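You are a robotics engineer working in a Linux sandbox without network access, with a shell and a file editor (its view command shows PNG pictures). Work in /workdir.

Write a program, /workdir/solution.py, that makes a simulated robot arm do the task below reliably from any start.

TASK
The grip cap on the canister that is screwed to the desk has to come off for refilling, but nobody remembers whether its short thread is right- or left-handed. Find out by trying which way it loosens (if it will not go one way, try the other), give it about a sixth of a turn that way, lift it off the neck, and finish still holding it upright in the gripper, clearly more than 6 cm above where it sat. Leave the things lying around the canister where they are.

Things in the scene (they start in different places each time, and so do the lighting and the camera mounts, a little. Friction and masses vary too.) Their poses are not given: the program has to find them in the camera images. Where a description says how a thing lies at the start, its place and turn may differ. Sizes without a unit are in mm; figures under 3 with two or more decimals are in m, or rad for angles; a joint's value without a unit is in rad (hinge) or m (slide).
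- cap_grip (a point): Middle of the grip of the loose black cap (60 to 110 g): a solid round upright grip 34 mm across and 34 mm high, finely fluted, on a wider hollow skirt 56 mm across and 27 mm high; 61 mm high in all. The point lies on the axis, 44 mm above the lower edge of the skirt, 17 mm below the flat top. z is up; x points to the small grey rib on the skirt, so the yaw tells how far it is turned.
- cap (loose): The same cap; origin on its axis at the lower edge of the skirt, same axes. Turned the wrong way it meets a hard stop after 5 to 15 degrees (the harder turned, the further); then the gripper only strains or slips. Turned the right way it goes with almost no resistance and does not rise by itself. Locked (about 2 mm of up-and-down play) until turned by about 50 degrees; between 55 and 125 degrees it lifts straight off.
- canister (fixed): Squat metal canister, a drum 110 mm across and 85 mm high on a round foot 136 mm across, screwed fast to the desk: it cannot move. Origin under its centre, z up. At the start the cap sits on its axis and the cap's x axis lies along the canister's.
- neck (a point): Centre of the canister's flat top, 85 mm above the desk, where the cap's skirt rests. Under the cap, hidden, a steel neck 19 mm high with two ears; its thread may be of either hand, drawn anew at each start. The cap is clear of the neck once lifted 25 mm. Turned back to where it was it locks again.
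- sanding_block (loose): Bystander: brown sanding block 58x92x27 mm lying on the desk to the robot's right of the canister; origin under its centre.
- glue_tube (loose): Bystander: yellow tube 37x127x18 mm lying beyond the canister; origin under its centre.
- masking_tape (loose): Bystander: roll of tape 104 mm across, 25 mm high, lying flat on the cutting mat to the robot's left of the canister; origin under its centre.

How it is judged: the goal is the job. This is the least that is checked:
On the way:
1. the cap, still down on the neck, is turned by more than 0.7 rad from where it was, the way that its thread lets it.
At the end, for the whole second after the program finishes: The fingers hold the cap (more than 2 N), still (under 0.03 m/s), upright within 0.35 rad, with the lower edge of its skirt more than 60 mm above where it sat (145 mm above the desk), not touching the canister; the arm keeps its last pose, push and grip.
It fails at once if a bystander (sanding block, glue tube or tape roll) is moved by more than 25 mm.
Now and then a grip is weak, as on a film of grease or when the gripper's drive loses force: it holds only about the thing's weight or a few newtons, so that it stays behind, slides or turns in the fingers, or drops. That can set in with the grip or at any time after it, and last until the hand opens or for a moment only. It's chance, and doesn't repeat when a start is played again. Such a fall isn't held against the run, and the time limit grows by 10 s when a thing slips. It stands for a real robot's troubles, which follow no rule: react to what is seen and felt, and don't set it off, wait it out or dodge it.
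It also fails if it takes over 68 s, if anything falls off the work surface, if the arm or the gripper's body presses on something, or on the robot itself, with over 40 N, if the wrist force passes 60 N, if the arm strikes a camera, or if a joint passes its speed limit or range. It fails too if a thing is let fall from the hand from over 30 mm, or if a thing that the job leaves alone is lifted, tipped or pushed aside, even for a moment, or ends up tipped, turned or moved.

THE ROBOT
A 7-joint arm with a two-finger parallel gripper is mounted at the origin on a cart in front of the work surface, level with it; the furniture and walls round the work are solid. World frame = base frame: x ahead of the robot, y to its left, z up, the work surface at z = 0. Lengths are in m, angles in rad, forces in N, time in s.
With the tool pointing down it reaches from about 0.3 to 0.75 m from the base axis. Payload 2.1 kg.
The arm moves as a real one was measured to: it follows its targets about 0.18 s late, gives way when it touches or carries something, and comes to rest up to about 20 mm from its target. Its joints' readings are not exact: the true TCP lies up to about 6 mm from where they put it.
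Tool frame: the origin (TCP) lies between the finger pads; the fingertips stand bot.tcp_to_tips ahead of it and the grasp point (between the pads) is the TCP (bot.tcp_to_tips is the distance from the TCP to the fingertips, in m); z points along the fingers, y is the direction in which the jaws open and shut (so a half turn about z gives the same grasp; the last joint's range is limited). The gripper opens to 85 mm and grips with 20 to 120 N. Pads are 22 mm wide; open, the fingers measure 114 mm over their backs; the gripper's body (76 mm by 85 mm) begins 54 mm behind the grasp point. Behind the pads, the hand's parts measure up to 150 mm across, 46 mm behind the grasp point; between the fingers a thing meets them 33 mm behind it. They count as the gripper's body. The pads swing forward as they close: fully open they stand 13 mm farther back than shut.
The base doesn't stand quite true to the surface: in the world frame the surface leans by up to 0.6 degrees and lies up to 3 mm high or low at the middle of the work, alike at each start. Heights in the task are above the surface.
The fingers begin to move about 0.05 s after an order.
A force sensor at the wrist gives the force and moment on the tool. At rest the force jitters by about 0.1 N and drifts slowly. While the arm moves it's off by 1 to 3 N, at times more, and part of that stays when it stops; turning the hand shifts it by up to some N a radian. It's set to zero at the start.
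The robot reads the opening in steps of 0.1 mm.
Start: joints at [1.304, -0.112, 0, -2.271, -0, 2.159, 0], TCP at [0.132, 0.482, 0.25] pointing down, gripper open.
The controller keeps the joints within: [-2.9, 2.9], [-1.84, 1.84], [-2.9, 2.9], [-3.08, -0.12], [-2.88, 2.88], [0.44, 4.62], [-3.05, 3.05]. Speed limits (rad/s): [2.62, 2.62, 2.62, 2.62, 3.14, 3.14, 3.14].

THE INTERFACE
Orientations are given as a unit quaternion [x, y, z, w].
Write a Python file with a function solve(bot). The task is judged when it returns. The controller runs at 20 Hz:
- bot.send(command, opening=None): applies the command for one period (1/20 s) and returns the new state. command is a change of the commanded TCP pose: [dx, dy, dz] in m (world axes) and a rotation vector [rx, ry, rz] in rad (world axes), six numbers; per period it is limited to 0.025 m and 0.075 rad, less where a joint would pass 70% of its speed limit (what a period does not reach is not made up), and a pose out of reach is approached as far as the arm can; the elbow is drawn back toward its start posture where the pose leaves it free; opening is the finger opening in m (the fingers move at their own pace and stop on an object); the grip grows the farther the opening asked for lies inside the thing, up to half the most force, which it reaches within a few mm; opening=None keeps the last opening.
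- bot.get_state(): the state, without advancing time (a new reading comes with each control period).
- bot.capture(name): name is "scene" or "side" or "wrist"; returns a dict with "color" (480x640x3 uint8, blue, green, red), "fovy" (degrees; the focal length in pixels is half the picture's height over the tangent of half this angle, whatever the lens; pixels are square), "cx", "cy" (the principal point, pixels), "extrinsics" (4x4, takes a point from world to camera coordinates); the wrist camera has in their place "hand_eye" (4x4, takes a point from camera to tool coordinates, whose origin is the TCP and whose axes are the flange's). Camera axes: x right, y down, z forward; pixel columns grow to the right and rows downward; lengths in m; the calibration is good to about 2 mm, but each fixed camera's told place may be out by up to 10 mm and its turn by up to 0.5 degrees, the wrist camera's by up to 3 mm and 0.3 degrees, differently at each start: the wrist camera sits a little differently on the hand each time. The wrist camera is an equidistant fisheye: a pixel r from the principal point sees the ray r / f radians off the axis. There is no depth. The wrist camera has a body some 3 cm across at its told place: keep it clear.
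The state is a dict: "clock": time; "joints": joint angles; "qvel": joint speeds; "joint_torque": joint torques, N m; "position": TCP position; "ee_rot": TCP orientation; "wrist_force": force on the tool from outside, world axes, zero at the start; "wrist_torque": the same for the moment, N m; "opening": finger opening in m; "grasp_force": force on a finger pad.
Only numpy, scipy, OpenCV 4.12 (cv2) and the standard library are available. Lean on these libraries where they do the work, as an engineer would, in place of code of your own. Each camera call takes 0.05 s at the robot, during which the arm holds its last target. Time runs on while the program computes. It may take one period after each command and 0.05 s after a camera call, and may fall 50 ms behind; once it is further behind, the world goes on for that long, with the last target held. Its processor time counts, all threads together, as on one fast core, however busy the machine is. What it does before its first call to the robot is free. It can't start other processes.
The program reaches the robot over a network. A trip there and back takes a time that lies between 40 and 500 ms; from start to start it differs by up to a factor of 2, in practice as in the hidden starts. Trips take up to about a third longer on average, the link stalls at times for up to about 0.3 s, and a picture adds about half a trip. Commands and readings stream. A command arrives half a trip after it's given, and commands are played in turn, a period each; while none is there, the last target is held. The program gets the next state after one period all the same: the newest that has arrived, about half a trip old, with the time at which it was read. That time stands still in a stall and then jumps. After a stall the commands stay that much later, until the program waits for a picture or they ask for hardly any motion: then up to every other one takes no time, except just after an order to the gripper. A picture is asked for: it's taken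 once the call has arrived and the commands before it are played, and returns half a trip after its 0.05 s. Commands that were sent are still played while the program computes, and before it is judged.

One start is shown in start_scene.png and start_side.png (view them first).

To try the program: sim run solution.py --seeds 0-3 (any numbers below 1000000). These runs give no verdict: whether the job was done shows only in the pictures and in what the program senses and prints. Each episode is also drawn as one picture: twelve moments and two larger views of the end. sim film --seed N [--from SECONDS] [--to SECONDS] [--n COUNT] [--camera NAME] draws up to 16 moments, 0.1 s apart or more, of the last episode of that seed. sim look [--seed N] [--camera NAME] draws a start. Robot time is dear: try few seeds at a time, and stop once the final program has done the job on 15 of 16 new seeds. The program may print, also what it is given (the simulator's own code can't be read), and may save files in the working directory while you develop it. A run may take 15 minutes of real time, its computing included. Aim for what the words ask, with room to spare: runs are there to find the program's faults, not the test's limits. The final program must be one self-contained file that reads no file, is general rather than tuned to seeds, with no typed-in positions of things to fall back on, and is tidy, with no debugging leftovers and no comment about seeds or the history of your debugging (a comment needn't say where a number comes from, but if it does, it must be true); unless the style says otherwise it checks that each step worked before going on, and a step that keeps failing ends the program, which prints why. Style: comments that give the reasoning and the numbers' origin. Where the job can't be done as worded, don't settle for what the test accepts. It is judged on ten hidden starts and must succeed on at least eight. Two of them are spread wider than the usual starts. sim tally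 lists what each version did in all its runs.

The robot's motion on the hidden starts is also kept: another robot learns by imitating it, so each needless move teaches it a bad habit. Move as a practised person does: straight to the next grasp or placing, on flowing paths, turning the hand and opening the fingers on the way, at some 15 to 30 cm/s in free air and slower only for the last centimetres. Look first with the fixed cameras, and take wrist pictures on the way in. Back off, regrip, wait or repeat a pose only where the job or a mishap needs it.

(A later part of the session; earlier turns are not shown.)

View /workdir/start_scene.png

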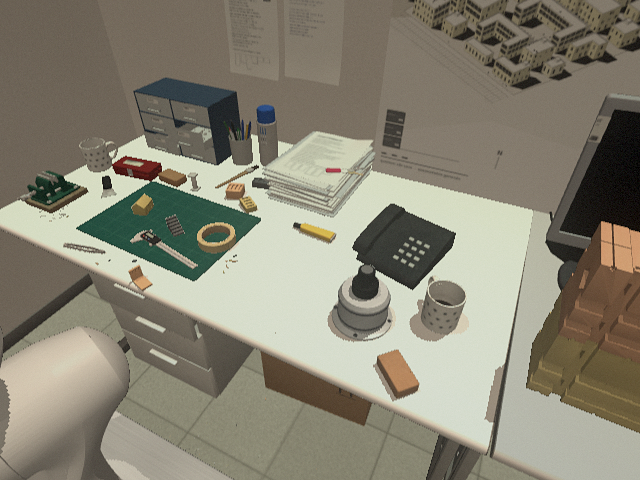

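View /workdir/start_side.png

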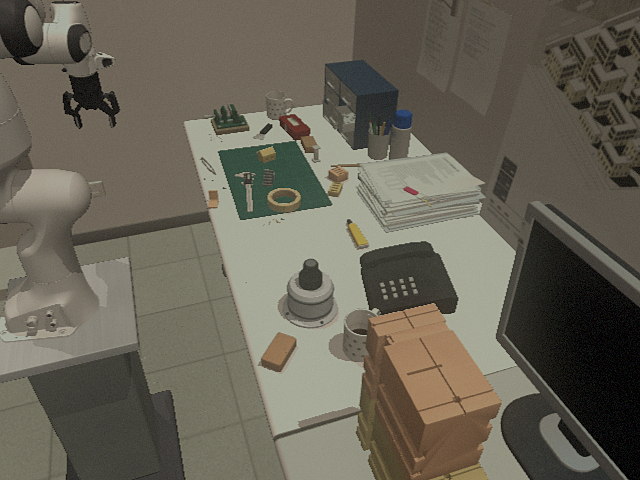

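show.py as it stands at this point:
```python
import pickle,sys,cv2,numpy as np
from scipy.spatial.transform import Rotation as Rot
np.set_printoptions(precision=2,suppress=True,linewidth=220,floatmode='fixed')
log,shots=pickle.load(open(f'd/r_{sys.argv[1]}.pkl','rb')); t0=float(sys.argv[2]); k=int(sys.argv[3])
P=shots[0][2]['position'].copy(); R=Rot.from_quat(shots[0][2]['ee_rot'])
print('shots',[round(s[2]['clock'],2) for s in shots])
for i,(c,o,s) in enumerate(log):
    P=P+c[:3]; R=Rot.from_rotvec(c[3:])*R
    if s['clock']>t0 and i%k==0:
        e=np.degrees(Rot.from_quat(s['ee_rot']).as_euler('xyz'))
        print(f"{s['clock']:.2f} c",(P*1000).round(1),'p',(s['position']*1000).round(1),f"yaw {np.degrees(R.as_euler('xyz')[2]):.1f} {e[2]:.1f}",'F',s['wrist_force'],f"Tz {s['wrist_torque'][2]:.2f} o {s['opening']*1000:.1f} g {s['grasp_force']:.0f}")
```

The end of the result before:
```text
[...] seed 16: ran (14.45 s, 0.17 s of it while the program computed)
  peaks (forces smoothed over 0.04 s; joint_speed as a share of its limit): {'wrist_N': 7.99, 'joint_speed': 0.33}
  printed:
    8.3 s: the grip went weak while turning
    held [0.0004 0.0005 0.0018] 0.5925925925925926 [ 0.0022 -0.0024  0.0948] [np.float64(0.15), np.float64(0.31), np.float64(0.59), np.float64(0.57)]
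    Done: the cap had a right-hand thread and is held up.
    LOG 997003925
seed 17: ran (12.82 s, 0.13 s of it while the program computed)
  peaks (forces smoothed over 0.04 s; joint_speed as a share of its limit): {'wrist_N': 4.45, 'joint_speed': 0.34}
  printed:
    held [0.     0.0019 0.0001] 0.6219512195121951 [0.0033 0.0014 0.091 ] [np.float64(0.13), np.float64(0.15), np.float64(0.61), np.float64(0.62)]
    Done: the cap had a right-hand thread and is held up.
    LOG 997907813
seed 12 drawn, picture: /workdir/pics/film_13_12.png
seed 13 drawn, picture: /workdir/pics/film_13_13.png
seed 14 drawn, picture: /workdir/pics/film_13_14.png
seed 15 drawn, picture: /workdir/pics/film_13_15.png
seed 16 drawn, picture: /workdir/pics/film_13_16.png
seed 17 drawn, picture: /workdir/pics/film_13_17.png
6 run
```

```bash
cd /workdir; python3 show.py 951873142 2.5 2; python3 show.py 997003925 5 3
```

View /workdir/pics/film_13_16.png

```text
shots [0.19, 0.44, 5.42, 12.1]
2.56 c [406.90 192.30 218.60] p [342.20 264.50 223.90] yaw 27.8 40.1 F [ 0.31  1.57 -0.06] Tz -0.01 o 85.4 g 0
2.64 c [425.60 172.60 216.60] p [357.20 245.90 223.70] yaw 24.6 37.1 F [0.66 0.67 0.01] Tz -0.02 o 85.4 g 0
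2.75 c [443.30 153.90 214.70] p [375.20 221.80 222.60] yaw 21.6 33.2 F [0.97 0.99 0.64] Tz -0.01 o 85.4 g 0
2.86 c [460.10 136.30 212.90] p [392.20 198.40 220.20] yaw 18.8 29.4 F [1.10 0.29 0.27] Tz -0.01 o 85.4 g 0
2.96 c [475.50 120.00 211.20] p [408.60 177.90 218.00] yaw 16.1 26.1 F [1.11 0.98 0.42] Tz -0.02 o 85.4 g 0
3.06 c [489.50 105.30 209.70] p [425.80 158.30 216.20] yaw 13.8 23.0 F [ 0.40  0.66 -0.20] Tz -0.02 o 85.4 g 0
3.17 c [501.90  92.30 208.30] p [444.10 138.10 214.40] yaw 11.6 19.9 F [0.15 0.70 0.27] Tz -0.02 o 85.4 g 0
3.27 c [512.40  81.20 207.20] p [459.70 121.50 212.60] yaw 9.9 17.1 F [0.42 0.72 0.61] Tz -0.02 o 85.4 g 0
3.36 c [520.90  72.20 206.30] p [472.80 108.00 210.90] yaw 8.4 14.7 F [ 0.73  1.14 -0.30] Tz -0.03 o 85.4 g 0
3.46 c [527.20  65.60 205.60] p [485.90  95.10 209.20] yaw 7.3 12.3 F [0.92 1.32 0.24] Tz -0.03 o 85.4 g 0
3.56 c [531.10  61.40 205.10] p [497.50  83.80 207.60] yaw 6.7 10.2 F [ 1.23  1.02 -0.03] Tz -0.02 o 85.4 g 0
3.66 c [532.50  60.00 205.00] p [507.50  74.20 206.10] yaw 6.4 8.5 F [1.66 1.00 0.15] Tz -0.03 o 85.4 g 0
3.76 c [532.50  60.00 205.00] p [515.60  66.20 204.80] yaw 6.4 7.2 F [ 0.72  1.49 -0.03] Tz -0.03 o 85.4 g 0
3.84 c [532.50  60.00 205.00] p [520.70  61.20 203.90] yaw 6.4 6.5 F [ 0.87  0.74 -0.18] Tz -0.03 o 85.4 g 0
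3.97 c [532.50  60.00 205.00] p [525.00  57.50 203.00] yaw 6.4 5.9 F [1.33 0.79 0.11] Tz -0.03 o 85.4 g 0
4.06 c [532.50  60.00 205.00] p [526.10  57.40 202.70] yaw 6.4 5.9 F [1.10 0.88 0.00] Tz -0.03 o 85.4 g 0
4.13 c [532.50  60.00 205.00] p [526.30  58.10 202.70] yaw 6.4 6.0 F [ 0.98  0.97 -0.18] Tz -0.03 o 85.4 g 0
4.26 c [532.50  60.00 205.00] p [526.40  59.00 202.80] yaw 6.4 6.0 F [0.95 1.03 0.20] Tz -0.03 o 85.4 g 0
4.36 c [532.50  60.00 205.00] p [526.40  59.30 202.80] yaw 6.4 6.1 F [0.97 1.12 0.25] Tz -0.02 o 85.4 g 0
4.46 c [532.50  60.00 205.00] p [526.40  59.30 202.70] yaw 6.4 6.1 F [0.95 0.88 0.29] Tz -0.02 o 85.4 g 0
4.56 c [532.50  60.00 205.00] p [526.40  59.20 202.70] yaw 6.4 6.0 F [1.06 0.90 0.39] Tz -0.03 o 85.4 g 0
4.66 c [532.50  60.00 205.00] p [526.40  59.20 202.70] yaw 6.4 6.0 F [1.03 1.03 0.10] Tz -0.03 o 85.4 g 0
4.76 c [532.50  60.00 205.00] p [526.40  59.20 202.70] yaw 6.4 6.0 F [0.98 1.14 0.29] Tz -0.03 o 85.4 g 0
4.86 c [532.50  60.00 205.00] p [526.50  59.30 202.60] yaw 6.4 6.0 F [0.95 1.11 0.04] Tz -0.03 o 85.4 g 0
4.96 c [532.50  60.00 205.00] p [526.50  59.40 202.60] yaw 6.4 6.1 F [1.15 1.03 0.30] Tz -0.03 o 85.4 g 0
5.05 c [532.50  60.00 205.00] p [526.50  59.50 202.60] yaw 6.4 6.1 F [1.01 0.96 0.35] Tz -0.03 o 85.4 g 0
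5.16 c [532.50  60.00 205.00] p [526.50  59.50 202.60] yaw 6.4 6.1 F [1.07 1.01 0.15] Tz -0.03 o 85.4 g 0
5.53 c [533.10  59.70 201.90] p [526.50  59.70 202.50] yaw 6.4 6.1 F [0.89 1.08 0.13] Tz -0.03 o 85.4 g 0
5.63 c [534.70  58.80 193.70] p [526.50  59.70 202.50] yaw 6.4 6.1 F [1.05 1.13 0.05] Tz -0.03 o 84.8 g 0
5.73 c [536.90  57.70 182.30] p [526.50  59.70 202.50] yaw 6.4 6.1 F [1.05 1.12 0.27] Tz -0.03 o 72.1 g 0
5.83 c [539.30  56.40 169.60] p [526.30  59.40 201.40] yaw 6.4 6.0 F [0.75 1.47 0.79] Tz -0.03 o 65.0 g 0
5.93 c [541.70  55.10 157.30] p [526.90  58.50 197.30] yaw 6.4 6.0 F [0.90 1.40 1.29] Tz -0.03 o 65.0 g 0
6.03 c [543.60  54.10 147.20] p [529.30  57.30 189.30] yaw 6.4 5.8 F [1.34 1.40 1.12] Tz -0.03 o 65.0 g 0
6.12 c [544.70  53.40 141.40] p [532.00  56.30 178.80] yaw 6.4 5.8 F [1.14 1.43 0.32] Tz -0.03 o 65.0 g 0
6.23 c [544.90  53.40 140.50] p [534.90  54.90 164.30] yaw 6.4 5.8 F [1.49 0.80 1.19] Tz -0.03 o 65.0 g 0
6.33 c [544.90  53.40 140.50] p [536.70  53.70 152.60] yaw 6.4 5.7 F [ 1.05  1.16 -0.18] Tz -0.03 o 65.0 g 0
6.42 c [544.90  53.40 140.50] p [537.70  52.60 143.30] yaw 6.4 5.7 F [1.47 1.05 0.00] Tz -0.04 o 65.0 g 0
6.53 c [544.90  53.40 140.50] p [537.90  52.00 137.30] yaw 6.4 5.7 F [ 1.82  1.02 -0.79] Tz -0.03 o 65.0 g 0
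6.63 c [544.90  53.40 140.50] p [537.90  52.10 136.40] yaw 6.4 5.7 F [1.08 1.08 0.08] Tz -0.03 o 65.0 g 0
6.72 c [544.90  53.40 140.50] p [538.30  52.40 136.70] yaw 6.4 5.7 F [ 1.03  0.73 -0.10] Tz -0.03 o 61.4 g 0
6.78 c [544.90  53.40 140.50] p [538.50  52.60 136.80] yaw 6.4 5.7 F [ 1.09  0.99 -0.06] Tz -0.03 o 53.2 g 0
6.92 c [544.90  53.40 140.50] p [538.80  52.60 137.00] yaw 6.4 5.7 F [-1.77 -4.75 12.94] Tz 0.03 o 33.2 g 26
7.03 c [544.90  53.40 140.50] p [539.30  51.90 137.60] yaw 6.9 5.6 F [-0.18 -0.03 -0.82] Tz -0.02 o 32.5 g 60
7.13 c [544.90  53.40 140.50] p [539.30  52.00 137.60] yaw 9.4 5.6 F [-0.13  0.43 -0.52] Tz -0.03 o 32.5 g 60
7.22 c [544.90  53.40 140.50] p [539.30  52.00 137.50] yaw 12.9 5.6 F [-0.14  0.25 -0.40] Tz -0.02 o 32.5 g 60
7.33 c [544.90  53.40 140.50] p [539.20  52.00 137.50] yaw 16.3 5.6 F [ 0.02 -0.03 -0.25] Tz -0.02 o 32.5 g 60
7.43 c [544.90  53.40 140.50] p [539.20  52.00 137.40] yaw 19.8 6.0 F [-0.59 -0.09 -0.52] Tz -0.04 o 32.5 g 60
7.53 c [544.90  53.40 140.50] p [539.20  52.00 137.30] yaw 23.2 7.7 F [-0.34 -0.28 -0.22] Tz -0.04 o 32.5 g 60
7.62 c [544.90  53.40 140.50] p [539.20  51.90 137.20] yaw 26.0 10.2 F [-0.95 -0.18  1.47] Tz -0.04 o 32.5 g 60
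7.73 c [544.90  53.40 140.50] p [539.20  51.60 137.20] yaw 26.8 13.5 F [-0.40  0.06  2.83] Tz -0.15 o 32.5 g 60
7.83 c [544.90  53.40 140.50] p [539.30  51.30 137.20] yaw 26.6 16.0 F [-0.80  0.44  3.16] Tz -0.78 o 32.5 g 60
7.93 c [544.90  53.40 140.50] p [539.50  51.10 137.30] yaw 25.1 18.4 F [-0.29  0.15  2.70] Tz -1.42 o 32.5 g 60
8.04 c [544.90  53.40 140.50] p [539.60  50.90 137.30] yaw 21.6 20.2 F [0.18 0.27 2.15] Tz -1.82 o 32.5 g 60
8.13 c [544.90  53.40 140.50] p [539.70  50.80 137.40] yaw 16.1 20.9 F [-2.80 -1.82  7.23] Tz -1.68 o 32.5 g 61
8.22 c [544.90  53.40 140.50] p [539.80  50.50 138.10] yaw 9.8 21.3 F [-3.18 -0.69  4.17] Tz -1.55 o 32.5 g 60
8.33 c [544.90  53.40 140.50] p [539.90  50.30 138.80] yaw 3.5 21.2 F [-3.99  0.19  5.22] Tz -1.20 o 32.5 g 61
8.43 c [544.90  53.40 140.50] p [540.10  49.40 139.20] yaw -2.8 21.0 F [-2.80 -0.34  5.98] Tz 0.12 o 32.5 g 61
8.53 c [544.90  53.40 140.50] p [540.00  49.30 139.30] yaw -9.1 19.0 F [-3.16 -1.20  5.49] Tz 0.37 o 32.5 g 61
8.63 c [544.90  53.40 140.50] p [539.80  49.40 139.30] yaw -15.4 14.0 F [-3.32 -0.48  5.81] Tz 0.33 o 32.5 g 61
8.73 c [544.90  53.40 140.50] p [539.60  49.70 139.20] yaw -21.7 8.2 F [-3.02 -0.35  4.34] Tz 0.23 o 32.5 g 61
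8.83 c [544.90  53.40 140.50] p [539.40  50.50 139.10] yaw -28.0 2.0 F [-1.27  0.79 -0.89] Tz -0.02 o 32.5 g 60
8.93 c [544.90  53.40 140.50] p [539.10  51.40 138.50] yaw -34.3 -4.5 F [-0.32  0.22 -1.15] Tz -0.02 o 32.5 g 60
9.03 c [544.90  53.40 140.50] p [539.10  51.20 138.40] yaw -40.6 -10.9 F [ 1.06  0.44 -1.11] Tz -0.03 o 32.5 g 60
9.13 c [544.90  53.40 140.50] p [539.10  51.20 138.50] yaw -46.9 -17.2 F [ 0.33 -0.66 -0.35] Tz -0.02 o 32.5 g 60
9.23 c [544.90  53.40 140.50] p [539.10  51.10 138.40] yaw -53.1 -23.5 F [ 0.19 -0.07 -1.02] Tz -0.02 o 32.5 g 60
9.33 c [544.90  53.40 140.50] p [539.10  51.10 138.30] yaw -57.8 -29.8 F [-0.11 -0.06 -1.22] Tz -0.04 o 32.5 g 60
9.43 c [544.90  53.40 140.50] p [539.00  51.00 138.10] yaw -60.9 -36.0 F [-0.13 -0.00 -0.71] Tz -0.04 o 32.5 g 60
9.53 c [544.90  53.40 140.50] p [539.00  51.00 137.90] yaw -62.2 -42.3 F [ 0.22 -0.98 -0.48] Tz -0.03 o 32.5 g 60
9.62 c [544.90  53.40 140.50] p [538.90  51.00 137.80] yaw -62.0 -47.4 F [ 0.18  0.26 -0.18] Tz -0.05 o 32.5 g 60
9.73 c [544.90  53.40 140.50] p [538.90  51.00 137.60] yaw -62.0 -53.5 F [-0.42 -0.12  0.81] Tz -0.04 o 32.5 g 60
9.83 c [544.90  53.40 140.50] p [538.90  50.90 137.60] yaw -62.0 -57.3 F [-0.99  0.05  1.11] Tz -0.03 o 32.5 g 60
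9.93 c [544.90  53.40 144.30] p [538.90  50.90 137.60] yaw -62.0 -59.3 F [-1.48 -0.54  1.71] Tz -0.03 o 32.5 g 60
10.03 c [544.90  53.40 150.30] p [538.90  50.90 137.60] yaw -62.0 -60.1 F [-1.74 -0.48  1.84] Tz -0.01 o 32.5 g 60
10.13 c [544.90  53.40 156.30] p [538.80  50.90 137.60] yaw -62.0 -60.4 F [-1.66 -0.51  1.89] Tz -0.01 o 32.5 g 60
10.23 c [544.90  53.40 162.30] p [538.80  50.90 137.60] yaw -62.0 -60.5 F [-1.42 -0.30  1.95] Tz -0.01 o 32.5 g 60
10.33 c [544.90  53.40 168.30] p [538.80  50.90 137.70] yaw -62.0 -60.6 F [-0.98  0.02  0.22] Tz -0.04 o 32.5 g 60
10.43 c [544.90  53.40 174.10] p [538.80  50.90 137.80] yaw -62.0 -60.7 F [ 0.08  0.09 -1.71] Tz -0.06 o 32.5 g 60
10.53 c [544.90  53.40 176.00] p [538.80  51.10 139.70] yaw -62.0 -60.8 F [ 0.05 -0.08 -1.56] Tz -0.06 o 32.5 g 60
10.63 c [544.90  53.40 175.50] p [540.60  51.80 144.90] yaw -62.0 -60.8 F [ 1.02 -0.63 -1.86] Tz -0.07 o 32.5 g 60
10.71 c [544.90  53.40 179.30] p [540.60  51.90 149.60] yaw -62.0 -60.9 F [ 0.87  0.12 -1.41] Tz -0.06 o 32.5 g 60
10.83 c [544.90  53.40 188.00] p [542.40  52.60 158.70] yaw -62.0 -60.9 F [ 2.18  0.74 -1.00] Tz -0.08 o 32.5 g 60
10.88 c [544.90  53.40 201.80] p [543.50  53.20 162.30] yaw -62.0 -60.9 F [ 2.23  0.74 -0.35] Tz -0.07 o 32.5 g 60
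11.03 c [544.90  53.40 216.70] p [544.70  54.30 167.90] yaw -62.0 -60.9 F [ 2.10  0.82 -0.61] Tz -0.07 o 32.5 g 60
11.13 c [544.90  53.40 227.60] p [544.50  54.60 169.00] yaw -62.0 -60.9 F [ 2.07  0.55 -1.41] Tz -0.06 o 32.5 g 60
11.23 c [544.90  53.40 234.20] p [544.40  54.70 172.60] yaw -62.0 -60.9 F [ 2.43  0.73 -1.86] Tz -0.07 o 32.5 g 60
11.33 c [544.90  53.40 236.00] p [544.70  55.10 181.30] yaw -62.0 -61.0 F [ 2.38  0.65 -1.32] Tz -0.06 o 32.5 g 60
11.44 c [544.90  53.40 235.50] p [545.50  55.70 196.60] yaw -62.0 -61.0 F [ 2.78  1.10 -0.64] Tz -0.07 o 32.5 g 60
11.53 c [544.90  53.40 235.50] p [545.90  56.10 209.30] yaw -62.0 -61.0 F [ 1.94  1.16 -0.48] Tz -0.05 o 32.5 g 60
11.64 c [544.90  53.40 235.50] p [545.70  56.30 223.30] yaw -62.0 -61.0 F [ 2.03  0.45 -0.52] Tz -0.06 o 32.5 g 60
11.72 c [544.90  53.40 235.50] p [545.30  56.40 228.70] yaw -62.0 -61.0 F [ 2.01  0.60 -0.03] Tz -0.06 o 32.5 g 60
shots [0.17, 0.38, 5.67, 13.09]
5.10 c [650.00  60.00 205.00] p [647.30  62.40 200.00] yaw 5.3 6.2 F [-1.40  0.41 -0.12] Tz -0.03 o 85.4 g 0
5.25 c [650.00  60.00 205.00] p [647.50  62.50 199.80] yaw 5.3 6.2 F [-1.50  0.55  0.02] Tz -0.04 o 85.4 g 0
5.39 c [650.00  60.00 205.00] p [647.60  62.60 199.60] yaw 5.3 6.2 F [-1.47  0.47 -0.01] Tz -0.04 o 85.4 g 0
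5.83 c [650.70  59.50 197.80] p [648.00  62.50 199.30] yaw 5.3 6.2 F [-1.35  0.49  0.10] Tz -0.04 o 85.4 g 0
5.98 c [652.40  58.20 181.00] p [647.90  62.60 199.20] yaw 5.3 6.2 F [-1.53  0.75  0.14] Tz -0.04 o 67.4 g 0
6.12 c [654.30  56.80 161.80] p [647.40  62.40 196.60] yaw 5.3 6.2 F [-1.64  0.80  0.65] Tz -0.04 o 65.0 g 0
6.28 c [655.80  55.70 147.40] p [647.50  60.90 184.30] yaw 5.3 6.0 F [-1.60  0.98  1.10] Tz -0.05 o 65.0 g 0
6.42 c [656.10  55.40 144.00] p [650.40  59.20 166.30] yaw 5.3 5.9 F [-1.17  0.19  0.04] Tz -0.05 o 65.0 g 0
6.58 c [656.10  55.40 144.00] p [652.60  57.90 146.10] yaw 5.3 5.8 F [-1.34  0.66 -0.74] Tz -0.05 o 65.0 g 0
6.73 c [656.10  55.40 144.00] p [652.90  57.50 139.00] yaw 5.3 5.9 F [-1.33  0.58 -0.72] Tz -0.04 o 65.0 g 0
6.88 c [656.10  55.40 144.00] p [653.10  57.60 138.80] yaw 5.3 6.0 F [-1.42  0.59 -0.12] Tz -0.04 o 56.8 g 0
7.03 c [656.10  55.40 144.00] p [653.10  57.70 138.70] yaw 5.3 6.1 F [-2.70  6.30  7.65] Tz -0.08 o 34.3 g 5
7.17 c [656.10  55.40 144.00] p [653.40  58.60 139.70] yaw 6.8 6.1 F [-1.95  0.77 -0.69] Tz -0.04 o 32.5 g 60
7.33 c [656.10  55.40 144.00] p [653.40  58.40 139.50] yaw 11.7 6.2 F [-1.65  0.80 -0.65] Tz -0.04 o 32.5 g 60
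7.47 c [656.10  55.40 144.00] p [653.20  58.50 139.30] yaw 16.9 6.8 F [-1.73  0.50 -0.82] Tz -0.05 o 32.5 g 60
7.62 c [656.10  55.40 144.00] p [653.00  58.90 138.90] yaw 22.0 10.1 F [-1.88  0.10  1.86] Tz -0.04 o 32.5 g 60
7.77 c [656.10  55.40 144.00] p [653.00  58.90 139.00] yaw 26.5 14.7 F [-1.32  0.43  0.76] Tz -0.05 o 32.5 g 60
7.92 c [656.10  55.40 144.00] p [653.00  59.00 139.00] yaw 27.1 20.0 F [-1.14  0.67  0.75] Tz -0.04 o 32.5 g 60
7.94 c [656.10  55.40 144.00] p [653.00  59.00 139.00] yaw 29.6 20.6 F [-1.38  0.73  0.77] Tz -0.06 o 32.5 g 60
8.23 c [656.10  55.40 144.00] p [653.00  59.10 139.00] yaw 36.5 25.4 F [-0.97 -0.15  2.07] Tz -0.02 o 32.5 g 60
8.38 c [656.10  55.40 144.00] p [653.10  59.00 139.10] yaw 42.8 26.3 F [-1.11  0.17 -0.41] Tz -0.03 o 33.6 g 13
8.53 c [656.10  55.40 144.00] p [653.10  59.10 139.10] yaw 42.8 30.0 F [-1.48  0.17 -1.60] Tz -0.03 o 33.6 g 12
8.68 c [656.10  55.40 144.00] p [653.10  59.10 139.00] yaw 42.8 37.4 F [-0.91  0.33 -0.15] Tz -0.03 o 42.0 g 0
8.82 c [656.10  55.40 144.00] p [653.20  58.30 139.10] yaw 42.8 40.4 F [-0.47 -0.15  0.19] Tz -0.02 o 62.8 g 0
8.82 c [656.10  55.40 144.00] p [653.20  58.30 139.10] yaw 42.8 40.4 F [-0.47 -0.15  0.19] Tz -0.02 o 62.8 g 0
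9.13 c [656.10  55.40 144.00] p [653.10  58.60 139.10] yaw 42.8 41.4 F [-0.88  0.35 -0.18] Tz -0.02 o 61.4 g 0
9.27 c [656.10  55.40 144.00] p [653.10  58.60 139.10] yaw 42.8 41.5 F [-0.73  0.18  0.13] Tz -0.02 o 41.9 g 0
9.43 c [656.10  55.40 144.00] p [652.90  60.10 140.60] yaw 43.3 41.7 F [-2.61  0.10 -0.66] Tz -0.02 o 32.5 g 60
9.58 c [656.10  55.40 144.00] p [652.80  60.00 140.50] yaw 47.8 41.7 F [-2.41  0.40 -0.70] Tz -0.02 o 32.5 g 60
9.73 c [656.10  55.40 144.00] p [652.80  60.00 140.50] yaw 56.5 41.7 F [-2.53  0.32 -0.82] Tz -0.03 o 32.5 g 60
9.88 c [656.10  55.40 144.00] p [652.80  60.00 140.50] yaw 66.0 42.8 F [-2.43  0.35 -0.45] Tz -0.04 o 32.5 g 60
10.03 c [656.10  55.40 144.00] p [652.70  60.20 140.40] yaw 75.4 47.1 F [-2.47  0.21 -0.71] Tz -0.02 o 32.5 g 60
10.18 c [656.10  55.40 144.00] p [652.40  60.10 140.30] yaw 84.4 55.5 F [-2.56  0.52 -1.05] Tz -0.02 o 32.5 g 60
10.33 c [656.10  55.40 144.00] p [652.20  60.10 140.20] yaw 90.0 64.5 F [-2.22  0.66 -0.44] Tz -0.02 o 32.5 g 60
10.47 c [656.10  55.40 144.00] p [651.90  60.10 140.10] yaw 91.5 73.4 F [-2.22  0.93 -0.92] Tz -0.01 o 32.5 g 60
10.62 c [656.10  55.40 144.00] p [651.60  60.10 140.10] yaw 91.3 81.8 F [-2.19 -0.22 -0.51] Tz -0.01 o 32.5 g 60
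10.78 c [656.10  55.40 145.30] p [651.40  60.10 140.10] yaw 91.3 87.3 F [-2.51  0.44 -0.25] Tz -0.00 o 32.5 g 60
10.92 c [656.10  55.40 153.80] p [651.40  60.10 140.00] yaw 91.3 89.3 F [-2.96  0.48  0.62] Tz -0.00 o 32.5 g 60
11.08 c [656.10  55.40 162.80] p [651.40  60.10 140.00] yaw 91.3 89.8 F [-3.08  0.35  0.23] Tz -0.00 o 32.5 g 60
11.22 c [656.10  55.40 171.80] p [651.30  60.10 140.00] yaw 91.3 90.0 F [-2.49  0.49 -0.31] Tz -0.00 o 32.5 g 60
11.38 c [656.10  55.40 179.20] p [651.30  60.00 141.30] yaw 91.3 90.1 F [-1.73  0.46 -2.04] Tz 0.02 o 32.5 g 60
11.52 c [656.10  55.40 179.00] p [653.60  59.50 148.40] yaw 91.3 90.2 F [-0.24 -0.02 -1.44] Tz 0.01 o 32.5 g 60
11.68 c [656.10  55.40 186.50] p [654.80  57.80 160.60] yaw 91.3 90.2 F [ 0.14 -0.11 -1.27] Tz -0.00 o 32.5 g 60
11.83 c [656.10  55.40 205.30] p [655.80  57.10 169.70] yaw 91.3 90.3 F [ 0.59 -0.32 -0.19] Tz 0.00 o 32.5 g 60
11.98 c [656.10  55.40 226.10] p [655.70  57.10 172.00] yaw 91.3 90.3 F [ 0.08  0.19 -1.19] Tz 0.01 o 32.5 g 60
12.12 c [656.10  55.40 237.70] p [655.60  56.80 175.40] yaw 91.3 90.3 F [ 0.07  0.12 -1.74] Tz 0.01 o 32.5 g 60
12.28 c [656.10  55.40 239.00] p [656.20  56.10 190.30] yaw 91.3 90.4 F [ 0.24  0.12 -0.94] Tz 0.00 o 32.5 g 60
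12.43 c [656.10  55.40 239.00] p [656.70  55.30 214.60] yaw 91.3 90.4 F [ 0.04 -0.38 -0.52] Tz 0.00 o 32.5 g 60
12.57 c [656.10  55.40 239.00] p [656.30  55.20 230.20] yaw 91.3 90.4 F [ 0.34 -0.13  0.16] Tz 0.00 o 32.5 g 60
12.72 c [656.10  55.40 239.00] p [656.10  55.40 234.00] yaw 91.3 90.4 F [ 0.32 -0.08 -0.96] Tz -0.00 o 32.5 g 60
```

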